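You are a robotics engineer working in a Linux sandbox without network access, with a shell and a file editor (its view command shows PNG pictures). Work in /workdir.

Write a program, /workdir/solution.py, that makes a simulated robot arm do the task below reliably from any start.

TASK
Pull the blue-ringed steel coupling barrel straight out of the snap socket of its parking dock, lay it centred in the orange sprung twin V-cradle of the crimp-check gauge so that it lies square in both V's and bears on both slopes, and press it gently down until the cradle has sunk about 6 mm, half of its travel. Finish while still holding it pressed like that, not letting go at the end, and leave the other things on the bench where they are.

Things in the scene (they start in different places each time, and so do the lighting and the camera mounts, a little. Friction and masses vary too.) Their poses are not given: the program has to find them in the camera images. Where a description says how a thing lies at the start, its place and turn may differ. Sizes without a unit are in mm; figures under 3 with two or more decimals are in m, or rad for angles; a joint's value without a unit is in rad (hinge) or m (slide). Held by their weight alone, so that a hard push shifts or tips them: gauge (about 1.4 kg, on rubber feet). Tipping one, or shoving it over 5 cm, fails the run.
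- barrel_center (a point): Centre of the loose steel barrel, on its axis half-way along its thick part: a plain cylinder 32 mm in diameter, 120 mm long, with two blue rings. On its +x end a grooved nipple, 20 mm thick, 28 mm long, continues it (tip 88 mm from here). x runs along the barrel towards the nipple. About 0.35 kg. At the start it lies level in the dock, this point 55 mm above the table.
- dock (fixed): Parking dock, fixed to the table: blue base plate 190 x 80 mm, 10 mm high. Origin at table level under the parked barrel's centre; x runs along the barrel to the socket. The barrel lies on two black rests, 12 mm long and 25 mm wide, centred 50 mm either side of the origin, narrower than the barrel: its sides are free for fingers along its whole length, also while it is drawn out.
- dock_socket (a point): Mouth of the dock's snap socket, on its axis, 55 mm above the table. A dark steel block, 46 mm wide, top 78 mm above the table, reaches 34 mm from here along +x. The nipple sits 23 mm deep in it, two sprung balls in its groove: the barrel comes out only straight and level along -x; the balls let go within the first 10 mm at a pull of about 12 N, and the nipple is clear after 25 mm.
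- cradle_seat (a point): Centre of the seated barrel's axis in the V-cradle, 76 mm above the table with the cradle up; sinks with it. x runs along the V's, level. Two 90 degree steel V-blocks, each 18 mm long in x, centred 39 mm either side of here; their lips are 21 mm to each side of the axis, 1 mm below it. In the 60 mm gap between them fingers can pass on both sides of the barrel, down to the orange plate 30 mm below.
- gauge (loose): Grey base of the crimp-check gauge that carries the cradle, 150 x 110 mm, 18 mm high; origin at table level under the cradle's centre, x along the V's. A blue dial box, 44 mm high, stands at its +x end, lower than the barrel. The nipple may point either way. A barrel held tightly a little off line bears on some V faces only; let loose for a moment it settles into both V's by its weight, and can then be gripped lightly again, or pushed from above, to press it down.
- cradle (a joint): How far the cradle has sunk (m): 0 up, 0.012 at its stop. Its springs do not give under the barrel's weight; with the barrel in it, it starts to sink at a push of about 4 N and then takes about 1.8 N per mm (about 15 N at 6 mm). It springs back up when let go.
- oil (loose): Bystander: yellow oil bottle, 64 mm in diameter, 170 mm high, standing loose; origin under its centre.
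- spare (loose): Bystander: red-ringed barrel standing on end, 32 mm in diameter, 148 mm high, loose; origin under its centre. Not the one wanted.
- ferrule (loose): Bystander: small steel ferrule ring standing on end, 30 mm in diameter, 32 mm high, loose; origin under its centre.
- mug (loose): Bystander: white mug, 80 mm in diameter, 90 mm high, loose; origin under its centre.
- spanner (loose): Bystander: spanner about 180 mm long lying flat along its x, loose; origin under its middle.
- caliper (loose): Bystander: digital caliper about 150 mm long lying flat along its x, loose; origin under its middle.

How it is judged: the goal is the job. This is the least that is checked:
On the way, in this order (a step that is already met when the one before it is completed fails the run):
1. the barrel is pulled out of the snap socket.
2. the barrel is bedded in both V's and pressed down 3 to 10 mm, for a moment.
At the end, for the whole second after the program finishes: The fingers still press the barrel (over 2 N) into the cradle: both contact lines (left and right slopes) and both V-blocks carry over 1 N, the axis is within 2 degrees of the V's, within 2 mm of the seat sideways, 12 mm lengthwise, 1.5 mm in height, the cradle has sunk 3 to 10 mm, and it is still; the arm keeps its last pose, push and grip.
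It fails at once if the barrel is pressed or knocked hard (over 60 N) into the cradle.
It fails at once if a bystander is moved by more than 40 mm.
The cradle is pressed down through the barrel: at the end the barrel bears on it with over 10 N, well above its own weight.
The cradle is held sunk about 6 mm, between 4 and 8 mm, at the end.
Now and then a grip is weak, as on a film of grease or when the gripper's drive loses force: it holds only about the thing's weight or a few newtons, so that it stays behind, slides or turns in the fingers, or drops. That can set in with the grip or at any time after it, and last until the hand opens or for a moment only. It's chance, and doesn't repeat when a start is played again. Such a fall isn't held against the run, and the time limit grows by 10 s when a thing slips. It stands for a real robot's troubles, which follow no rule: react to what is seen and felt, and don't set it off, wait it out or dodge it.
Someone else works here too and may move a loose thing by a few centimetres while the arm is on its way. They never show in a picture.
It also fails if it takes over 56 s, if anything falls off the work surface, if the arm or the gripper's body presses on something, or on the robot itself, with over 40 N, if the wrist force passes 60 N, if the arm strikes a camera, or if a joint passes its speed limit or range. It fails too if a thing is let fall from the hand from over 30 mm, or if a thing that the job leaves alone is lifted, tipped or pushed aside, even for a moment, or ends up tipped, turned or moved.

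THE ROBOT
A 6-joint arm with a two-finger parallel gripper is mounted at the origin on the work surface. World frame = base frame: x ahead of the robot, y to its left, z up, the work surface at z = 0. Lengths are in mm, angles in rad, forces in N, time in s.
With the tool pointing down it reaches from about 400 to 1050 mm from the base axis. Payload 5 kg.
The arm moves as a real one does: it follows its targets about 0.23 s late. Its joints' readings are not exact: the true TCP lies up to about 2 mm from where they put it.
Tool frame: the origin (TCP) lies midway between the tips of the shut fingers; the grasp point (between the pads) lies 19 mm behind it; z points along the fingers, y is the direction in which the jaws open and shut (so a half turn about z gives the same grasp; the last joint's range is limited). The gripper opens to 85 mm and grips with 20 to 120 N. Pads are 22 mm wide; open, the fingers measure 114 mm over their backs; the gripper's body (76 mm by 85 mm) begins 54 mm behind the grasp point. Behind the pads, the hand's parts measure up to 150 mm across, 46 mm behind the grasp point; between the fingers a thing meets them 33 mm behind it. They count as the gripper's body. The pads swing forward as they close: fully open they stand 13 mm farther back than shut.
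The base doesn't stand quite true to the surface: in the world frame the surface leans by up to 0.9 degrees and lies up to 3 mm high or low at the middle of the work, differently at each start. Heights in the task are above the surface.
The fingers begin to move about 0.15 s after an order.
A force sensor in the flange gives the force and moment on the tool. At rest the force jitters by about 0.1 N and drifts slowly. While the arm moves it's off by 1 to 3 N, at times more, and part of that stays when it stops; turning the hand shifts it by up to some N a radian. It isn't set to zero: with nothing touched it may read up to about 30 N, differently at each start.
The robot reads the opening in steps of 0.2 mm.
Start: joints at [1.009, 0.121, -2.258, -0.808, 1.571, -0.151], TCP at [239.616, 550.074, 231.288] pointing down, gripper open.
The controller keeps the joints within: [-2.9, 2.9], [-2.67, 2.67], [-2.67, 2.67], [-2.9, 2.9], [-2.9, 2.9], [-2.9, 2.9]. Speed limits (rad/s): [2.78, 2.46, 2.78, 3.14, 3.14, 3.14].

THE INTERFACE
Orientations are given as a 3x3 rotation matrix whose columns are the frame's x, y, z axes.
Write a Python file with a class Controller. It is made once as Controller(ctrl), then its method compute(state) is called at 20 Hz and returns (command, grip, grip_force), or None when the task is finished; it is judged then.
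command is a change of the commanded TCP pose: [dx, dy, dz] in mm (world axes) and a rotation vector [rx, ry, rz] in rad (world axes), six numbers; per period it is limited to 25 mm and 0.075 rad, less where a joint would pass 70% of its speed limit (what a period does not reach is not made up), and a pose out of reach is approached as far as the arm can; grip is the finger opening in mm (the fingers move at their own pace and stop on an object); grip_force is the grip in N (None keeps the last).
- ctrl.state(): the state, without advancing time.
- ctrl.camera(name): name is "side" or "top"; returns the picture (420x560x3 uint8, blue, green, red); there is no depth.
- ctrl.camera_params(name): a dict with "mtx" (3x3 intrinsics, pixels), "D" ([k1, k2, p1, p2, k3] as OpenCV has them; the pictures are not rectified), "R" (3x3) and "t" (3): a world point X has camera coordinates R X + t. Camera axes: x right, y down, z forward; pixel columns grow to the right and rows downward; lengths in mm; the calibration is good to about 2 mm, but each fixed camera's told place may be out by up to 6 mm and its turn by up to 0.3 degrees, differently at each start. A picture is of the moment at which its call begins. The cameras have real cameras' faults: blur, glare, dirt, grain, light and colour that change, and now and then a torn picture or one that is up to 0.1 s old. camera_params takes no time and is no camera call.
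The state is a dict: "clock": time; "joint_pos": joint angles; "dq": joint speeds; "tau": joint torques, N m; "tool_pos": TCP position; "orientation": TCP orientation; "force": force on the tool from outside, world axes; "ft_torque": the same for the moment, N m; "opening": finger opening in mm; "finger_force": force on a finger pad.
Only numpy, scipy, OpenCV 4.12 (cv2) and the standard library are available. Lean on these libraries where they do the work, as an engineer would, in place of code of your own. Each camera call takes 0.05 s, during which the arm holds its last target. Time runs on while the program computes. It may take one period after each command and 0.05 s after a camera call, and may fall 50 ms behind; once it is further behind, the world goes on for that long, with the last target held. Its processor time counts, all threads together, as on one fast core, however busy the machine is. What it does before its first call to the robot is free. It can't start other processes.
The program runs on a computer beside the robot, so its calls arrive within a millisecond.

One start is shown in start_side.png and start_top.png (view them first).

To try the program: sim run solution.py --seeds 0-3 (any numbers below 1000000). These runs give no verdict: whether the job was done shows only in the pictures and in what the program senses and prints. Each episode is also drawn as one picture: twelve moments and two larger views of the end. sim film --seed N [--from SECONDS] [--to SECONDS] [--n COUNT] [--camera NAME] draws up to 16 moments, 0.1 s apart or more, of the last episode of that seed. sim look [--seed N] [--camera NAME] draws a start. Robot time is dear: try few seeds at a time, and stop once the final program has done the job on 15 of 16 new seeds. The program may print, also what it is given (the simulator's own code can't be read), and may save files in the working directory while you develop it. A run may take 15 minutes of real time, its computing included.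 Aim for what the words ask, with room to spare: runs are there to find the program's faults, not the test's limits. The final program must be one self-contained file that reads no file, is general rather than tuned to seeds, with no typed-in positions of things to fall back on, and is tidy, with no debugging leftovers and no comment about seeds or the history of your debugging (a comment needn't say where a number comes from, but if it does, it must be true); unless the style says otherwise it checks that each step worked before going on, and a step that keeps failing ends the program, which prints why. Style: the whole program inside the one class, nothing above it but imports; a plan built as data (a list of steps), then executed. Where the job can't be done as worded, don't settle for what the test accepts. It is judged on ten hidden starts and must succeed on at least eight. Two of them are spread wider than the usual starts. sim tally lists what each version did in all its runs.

View /workdir/start_side.png

View /workdir/start_top.png

```bash
cd /workdir; ls -la; sim --help; sim run --help; sim look --help; sim film --help; nproc; python3 -V
```

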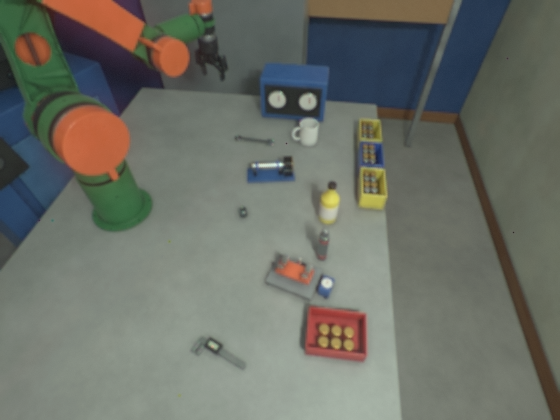

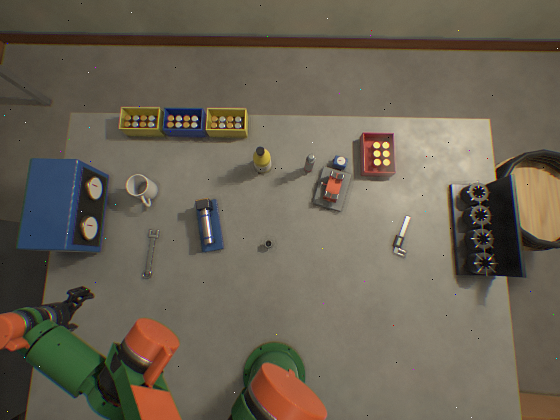

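```text
total 572
drwxr-xr-x  3 agent agent   4096 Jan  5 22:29 .
drwxr-xr-x 23 root  root    4096 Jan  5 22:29 ..
drwxr-xr-x  2 agent agent   4096 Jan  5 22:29 pics
-rw-r--r--  1 agent agent 248840 Jan  1  1970 start_side.png
-rw-r--r--  1 agent agent 320113 Jan  1  1970 start_top.png
usage: sim [-h] {run,look,film,tally} ...

positional arguments:
  {run,look,film,tally}

options:
  -h, --help            show this help message and exit
usage: sim run [-h] [--seeds SEEDS] [--film] program

positional arguments:
  program

options:
  -h, --help     show this help message and exit
  --seeds SEEDS
  --film
usage: sim look [-h] [--seed SEED] [--camera CAMERA]

options:
  -h, --help       show this help message and exit
  --seed SEED
  --camera CAMERA
usage: sim film [-h] [--seed SEED] [--from START] [--to STOP] [--n N]
                [--camera CAMERA]

options:
  -h, --help       show this help message and exit
  --seed SEED
  --from START
  --to STOP
  --n N
  --camera CAMERA
4
Python 3.13.15
```

```bash
cd /workdir; mkdir -p data dev; cat > dev/grab.py <<'E'
import numpy as np, pickle, time, os
class Controller:
    def __init__(s, ctrl):
        s.c=ctrl
    def compute(s, st):
        d={'st':st}
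        for n in ('top','side'):
            d[n]=[s.c.camera(n) for _ in range(5)]
            d[n+'_p']=s.c.camera_params(n)
        print(st, d['top_p'], d['side_p'], os.getcwd())
        tag='%.3f'%d['top_p']['t'][0]
        print(tag)
        pickle.dump(d,open('/workdir/data/s_%s.pkl'%tag,'wb'))
        return None
E
time sim run dev/grab.py --seeds 0-1; ls data pics; python3 -c "import cv2,scipy,matplotlib;print(cv2.__version__)"
```

```text
seed 0: ran (1.8 s)
  peaks (forces smoothed over 0.04 s; joint_speed as a share of its limit): {'wrist_N': 0.05, 'joint_speed': 0.0}
  printed:
    {'clock': 0.0, 'joint_pos': array([ 1.00889712,  0.1212734 , -2.2586597 , -0.80824974,  1.57080064,
           -0.15111062]), 'dq': array([ 5.20785271e-04, -2.69817590e-04, -1.15983776e-03, -7.69844470e-04,
           -9.32367479e-04,  3.06369767e-05]), 'tau': array([-3.51012978e-02, -5.31376088e+01,  3.14660218e+01, -9.99686329e+00,
           -1.79237228e-02,  2.13219273e-02]), 'tool_pos': array([239.43611509, 549.78539616, 230.80893286]), 'orientation': array([[ 3.99332226e-01,  9.16806166e-01, -4.76251187e-04],
           [ 9.16805871e-01, -3.99332487e-01, -7.48345872e-04],
           [-8.76270680e-04, -1.37791261e-04, -9.99999607e-01]]), 'force': array([  4.34027036,   7.82799888, -13.07910919]), 'ft_torque': array([ 0.1879693 , -0.24589876, -0.08345761]), 'finger_force': 0.0, 'opening': 85.324} {'mtx': array([[320.55625,   0.     , 281.67   ],
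           [  0.     , 320.6525 , 203.83875],
           [  0.     ,   0.     ,   1.     ]]), 'D': array([-0.0326 ,  0.03686, -0.00016, -0.00024, -0.01284]), 'R': array([[-0.00728907, -0.99995158, -0.00661093],
           [-0.98122757,  0.00842637, -0.1926693 ],
           [ 0.19271568,  0.00508244, -0.98124148]]), 't': array([ -18.16320139,  602.68041844, 1101.84829492])} {'mtx': array([[343.11375,   0.     , 284.51375],
           [  0.     , 342.67625, 216.36875],
           [  0.     ,   0.     ,   1.     ]]), 'D': array([-0.04974,  0.06047,  0.00043,  0.00074, -0.02034]), 'R': array([[ 0.99147821,  0.13012162,  0.00627055],
           [ 0.10007464, -0.72994851, -0.67613625],
           [-0.08340276,  0.67100189, -0.73674992]]), 't': array([-592.17616014,  -23.63491598, 1255.6678441 ])} /workdir
    -18.163
seed 1: ran (1.8 s)
  peaks (forces smoothed over 0.04 s; joint_speed as a share of its limit): {'wrist_N': 0.03, 'joint_speed': 0.0}
  printed:
    {'clock': 0.0, 'joint_pos': array([ 1.00890697,  0.12127511, -2.25867244, -0.80825343,  1.57080255,
           -0.15109745]), 'dq': array([-9.63717948e-05,  2.02909190e-04, -1.29217599e-03, -8.53654690e-04,
            8.25899413e-04,  5.29038051e-04]), 'tau': array([-5.10055447e-01, -4.02438062e+01,  3.18517624e+01, -1.00024472e+01,
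            3.54193065e-02,  4.94863517e-02]), 'tool_pos': array([239.42706797, 549.78282258, 230.80195738]), 'orientation': array([[ 3.99335257e-01,  9.16804842e-01, -4.83597509e-04],
           [ 9.16804541e-01, -3.99335525e-01, -7.56433537e-04],
           [-8.86619595e-04, -1.41293811e-04, -9.99999597e-01]]), 'force': array([ 1.02371311, -7.82913527, -3.38251306]), 'ft_torque': array([-0.07056905,  0.03970053, -0.09280133]), 'finger_force': 0.0, 'opening': 85.324} {'mtx': array([[320.55625,   0.     , 281.67   ],
           [  0.     , 320.6525 , 203.83875],
           [  0.     ,   0.     ,   1.     ]]), 'D': array([-0.0326 ,  0.03686, -0.00016, -0.00024, -0.01284]), 'R': array([[-4.17165705e-02, -9.99098234e-01, -7.90225978e-03],
           [-9.81125904e-01,  4.24582658e-02, -1.88651147e-01],
           [ 1.88816544e-01, -1.16767099e-04, -9.82012372e-01]]), 't': array([  18.0549979 ,  599.22940549, 1125.30742658])} {'mtx': array([[343.11375,   0.     , 284.51375],
           [  0.     , 342.67625, 216.36875],
           [  0.     ,   0.     ,   1.     ]]), 'D': array([-0.04974,  0.06047,  0.00043,  0.00074, -0.02034]), 'R': array([[ 0.99407861,  0.10385172, -0.0319771 ],
           [ 0.05683532, -0.74773494, -0.66156043],
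           [-0.09261458,  0.65582565, -0.74920976]]), 't': array([-592.26608762,    7.00384254, 1260.63257582])} /workdir
    18.055
2 run
data:
s_-18.163.pkl
s_18.055.pkl

pics:

real	0m5.259s
user	0m0.019s
sys	0m0.008s
Traceback (most recent call last):
  File "<string>", line 1, in <module>
    import cv2,scipy,matplotlib;print(cv2.__version__)
    ^^^^^^^^^^^^^^^^^^^^^^^^^^^
ModuleNotFoundError: No module named 'matplotlib'
```

```bash
cd /workdir; mv data/s_-18.163.pkl data/00.pkl; mv data/s_18.055.pkl data/01.pkl
sed -i 's/print(st, d.*$/pass/' dev/grab.py
for i in $(seq 2 13); do sim run dev/grab.py --seeds $i >/dev/null; mv data/s_*.pkl data/$(printf %02d $i).pkl; done
cat > dev/mont.py <<'E'
import pickle,cv2,numpy as np,glob
D=[pickle.load(open(f,'rb')) for f in sorted(glob.glob('data/[0-9]*.pkl'))][:12]
for n in ('top','side'):
    ims=[d[n][0] for d in D]
    cv2.imwrite(f'dev/m_{n}.png',np.vstack([np.hstack(ims[i:i+3]) for i in range(0,12,3)]))
E
python3 dev/mont.py; ls pics
```

View /workdir/dev/m_top.png

View /workdir/dev/m_side.png

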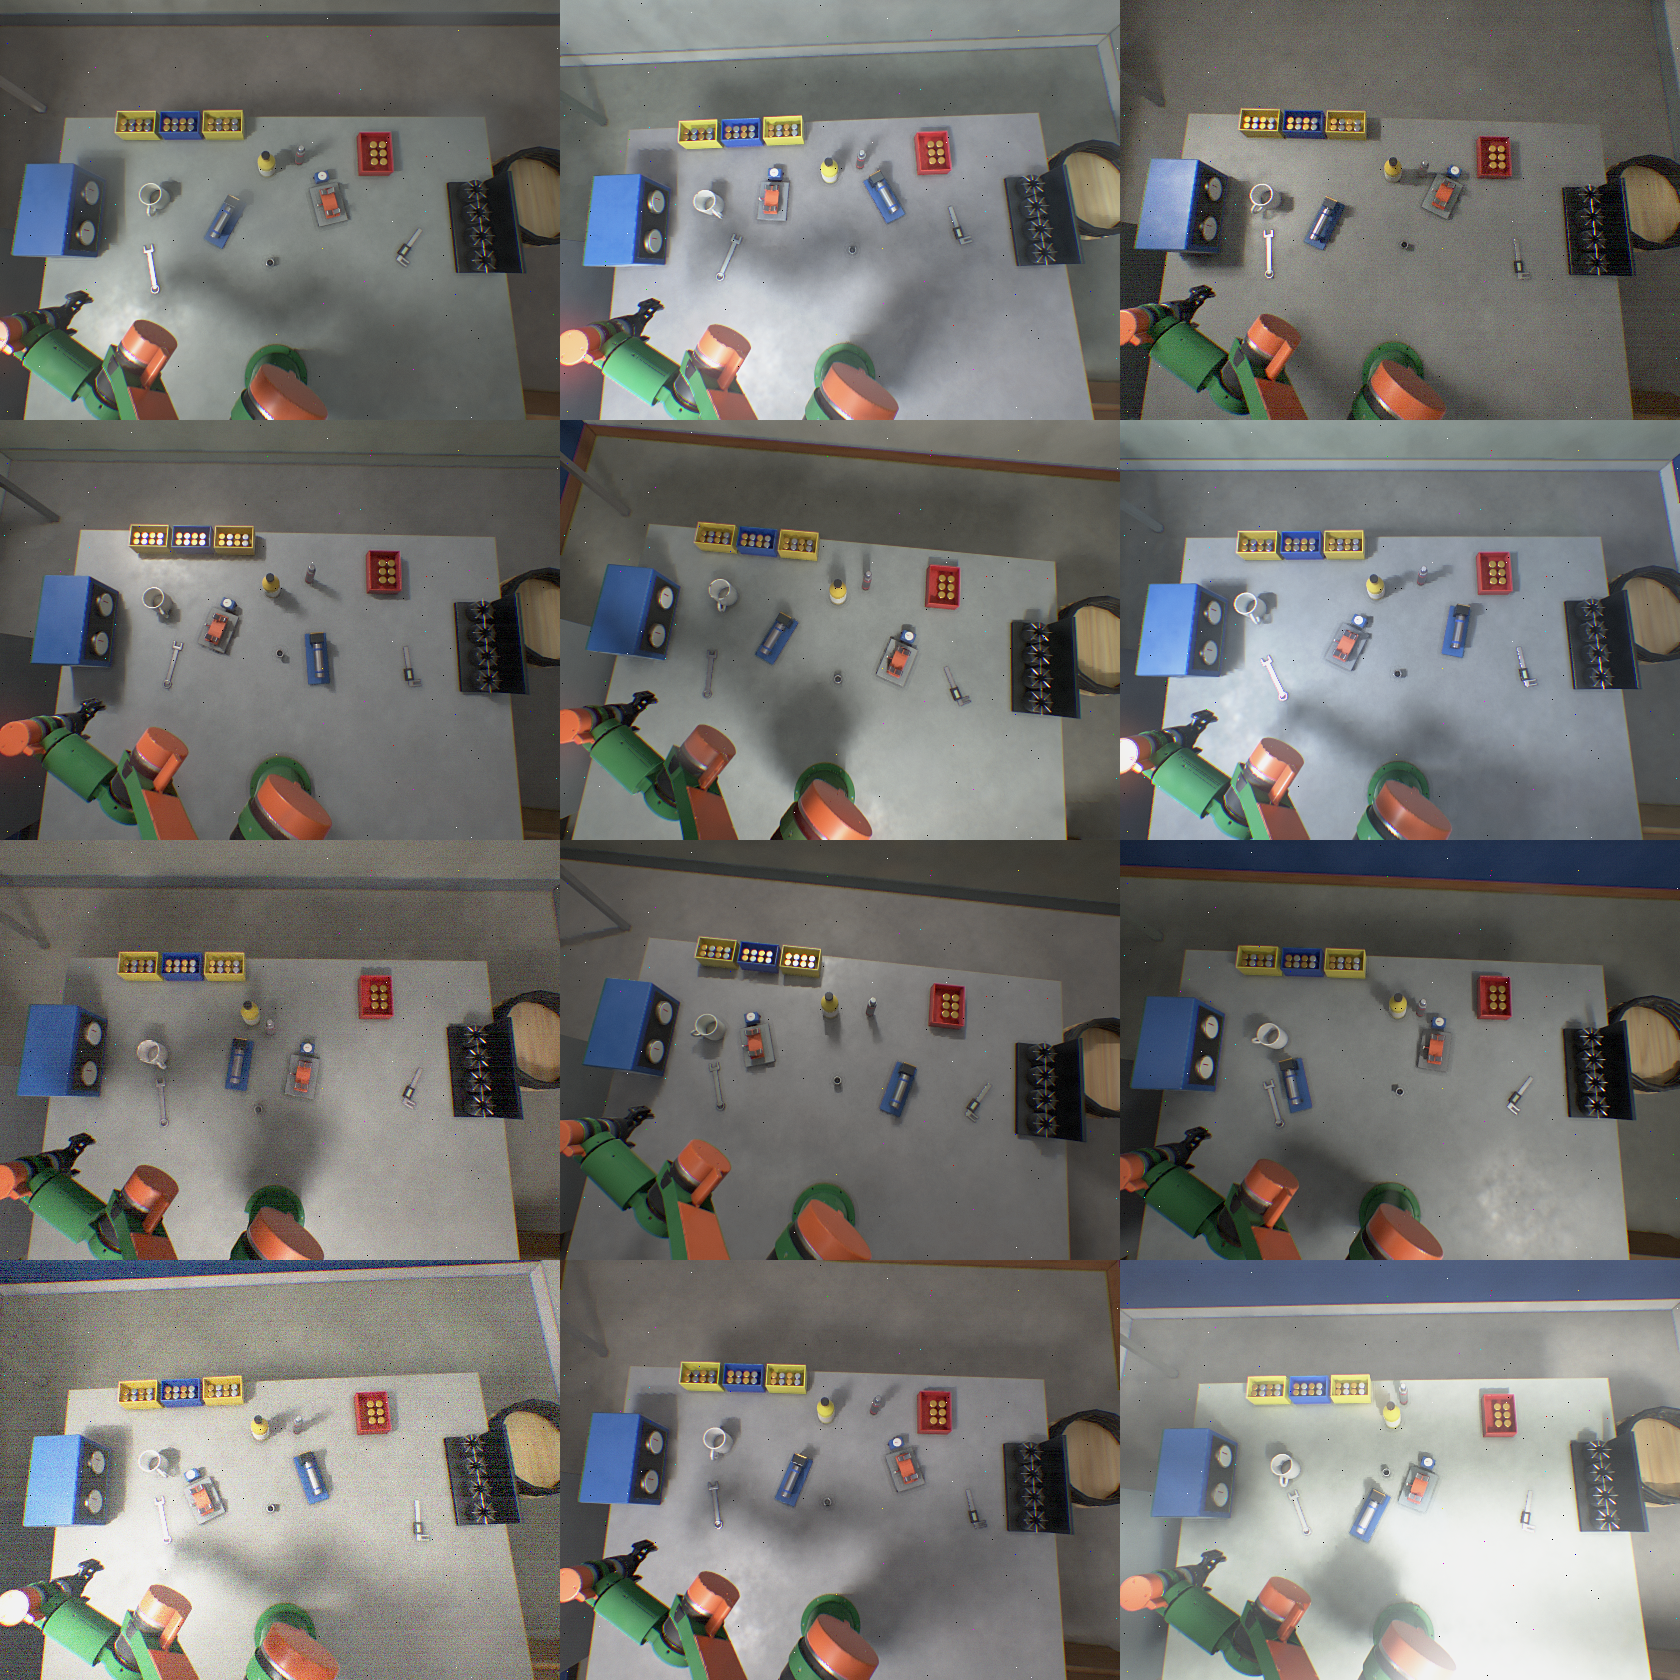

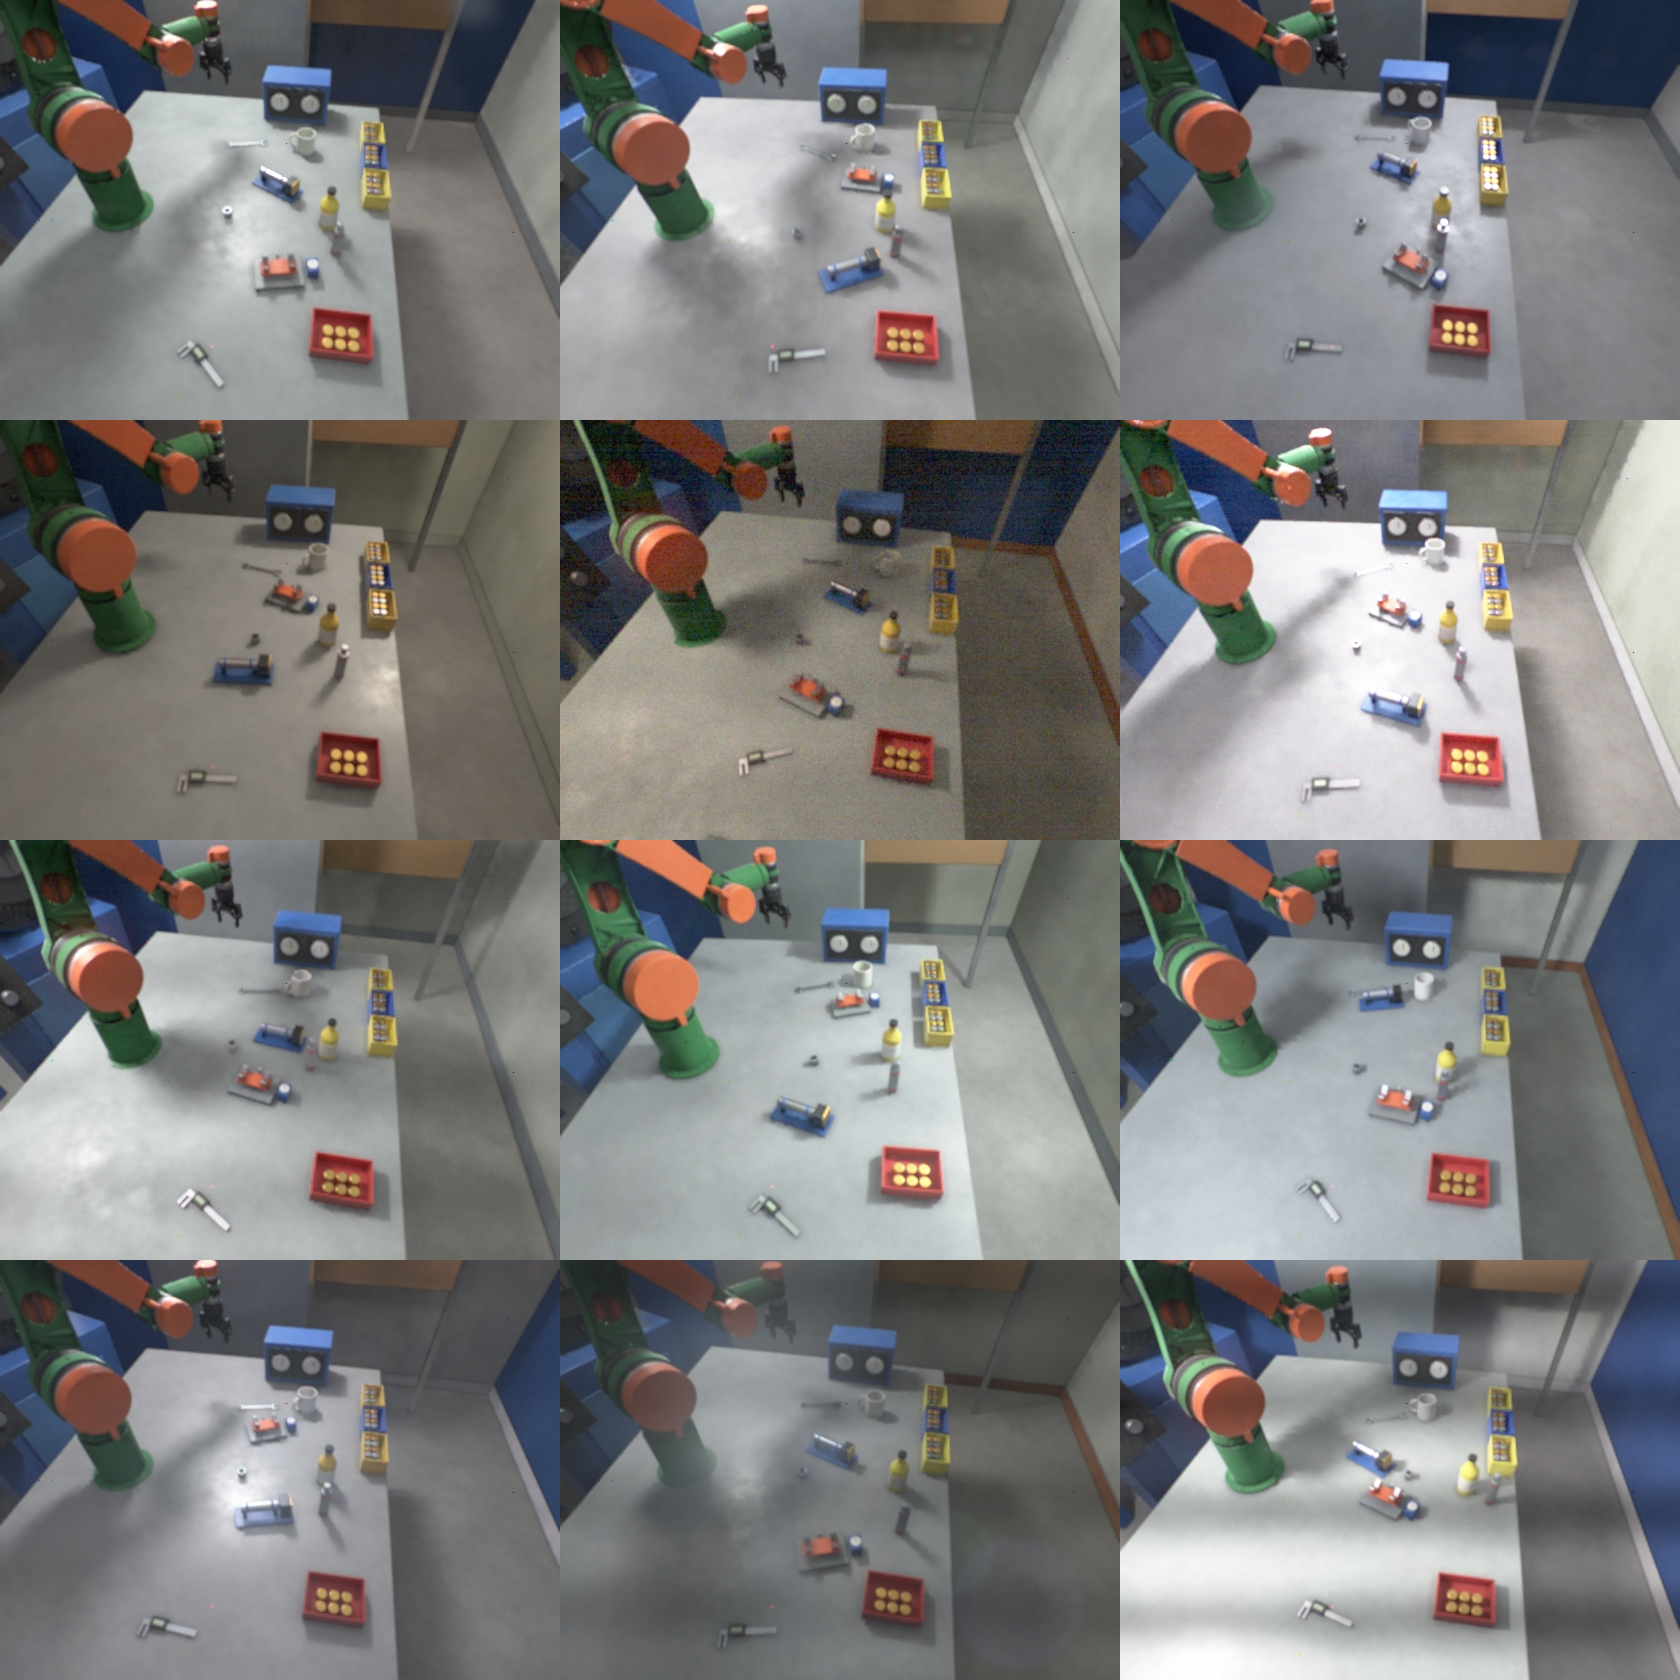

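```bash
cd /workdir; ls data; cat > dev/common.py <<'E'
import pickle,cv2,numpy as np,glob
def load(): return [pickle.load(open(f,'rb')) for f in sorted(glob.glob('/workdir/data/[0-9]*.pkl'))]
def proj(p,X):
    X=np.asarray(X,float); c=X@p['R'].T+p['t']; x=c[...,0]/c[...,2]; y=c[...,1]/c[...,2]
    k1,k2,p1,p2,k3=p['D']; r=x*x+y*y; f=1+r*(k1+r*(k2+r*k3))
    u=x*f+2*p1*x*y+p2*(r+2*x*x); v=y*f+p1*(r+2*y*y)+2*p2*x*y
    K=p['mtx']; return np.stack([K[0,0]*u+K[0,2],K[1,1]*v+K[1,2]],-1)
def rough(d):
    im=np.median(d['top'],0).astype(np.float32); p=d['top_p']
    xs=np.arange(350,900,3.);ys=np.arange(-450,450,3.)
    out=[]
    for z,kind in((10,'b'),(46,'o')):
        G=np.stack(np.meshgrid(xs,ys,[z],indexing='ij'),-1)[:,:,0]
        uv=proj(p,G).astype(np.float32); r=cv2.remap(im,uv[...,0],uv[...,1],1)
        s=r.sum(-1)+30
        m=((r[...,0]-r[...,2])/s>0.16) if kind=='b' else ((r[...,2]-r[...,0])/s>0.18)&((r[...,2]-r[...,1])/s>0.12)
        m=cv2.morphologyEx(m.astype(np.uint8),cv2.MORPH_CLOSE,np.ones((5,5)))
        cs,_=cv2.findContours(m,0,1); best=None
        for c in cs:
            (cy,cx),(w,h),a=cv2.minAreaRect(c); L,W=max(w,h)*3,min(w,h)*3
            e=abs(L-190)+abs(W-80) if kind=='b' else abs(L-95)+abs(W-55)
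            if best is None or e<best[0]: best=(e,350+cx*3,-450+cy*3)
        out.append(best[1:])
    return out
E
cat > dev/zoom.py <<'E'
from common import *
D=load()
for k,nm in enumerate(('dock','gauge')):
  rows=[]
  for grp in ([0,1,3,4],[5,7,8,10]):
   for n in('top','side'):
    row=[]
    for i in grp:
        d=D[i]; c=rough(d)[k]; u=proj(d[n+'_p'],[c[0]+15*k,c[1],30])
        im=np.mean(d[n],0).astype(np.float32)
        cr=cv2.getRectSubPix(im.astype(np.uint8),(80,80),(float(int(u[0]))+.5,float(int(u[1]))+.5)).astype(np.float32)
        cr=np.clip(cr*160/np.median(cr),0,255).astype(np.uint8)
        row.append(cv2.resize(cr,None,fx=6,fy=6,interpolation=cv2.INTER_CUBIC))
    rows.append(np.hstack(row))
  cv2.imwrite(f'/workdir/dev/z_{nm}.png',np.vstack(rows))
for d in D: print(np.round(rough(d)).ravel(), np.round(-d['top_p']['R'].T@d['top_p']['t']),np.round(-d['side_p']['R'].T@d['side_p']['t']))
E
python3 dev/zoom.py
```

View /workdir/dev/z_dock.png

View /workdir/dev/z_gauge.png

```text
00.pkl
01.pkl
02.pkl
03.pkl
04.pkl
05.pkl
06.pkl
07.pkl
08.pkl
09.pkl
10.pkl
11.pkl
12.pkl
13.pkl
[ 525.  203.  610. -195.] [ 379.  -29. 1197.] [ 694. -783.  913.]
[ 627. -170.  630.  256.] [ 376.   -7. 1218.] [ 705. -760.  930.]
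[ 531.  260.  647. -176.] [ 369.   -4. 1220.] [ 687. -767.  945.]
[ 463. -129.  563.  253.] [ 367.  -13. 1216.] [ 660. -755.  913.]
[ 535.  241.  488. -214.] [ 373.  -18. 1224.] [ 718. -785.  950.]
[ 570. -225.  522.  187.] [ 371.  -12. 1206.] [ 677. -776.  926.]
[535. 136. 493. -94.] [ 411.  -26. 1213.] [ 704. -777.  929.]
[ 465. -223.  563.  325.] [ 349.  -32. 1199.] [ 669. -791.  930.]
[ 442.  359.  590. -148.] [ 399.    2. 1212.] [ 714. -772.  955.]
[ 562. -123.  523.  293.] [ 384.   -2. 1222.] [ 717. -754.  941.]
[ 523.  156.  571. -261.] [ 410.  -25. 1229.] [ 721. -762.  952.]
[880. 369. 517. -61.] [ 361.  -10. 1222.] [ 695. -772.  961.]
[ 576. -246.  456.  315.] [ 369.    7. 1208.] [ 668. -749.  956.]
[ 642. -117.  651.  233.] [ 406.  -16. 1224.] [ 689. -772.  943.]
```

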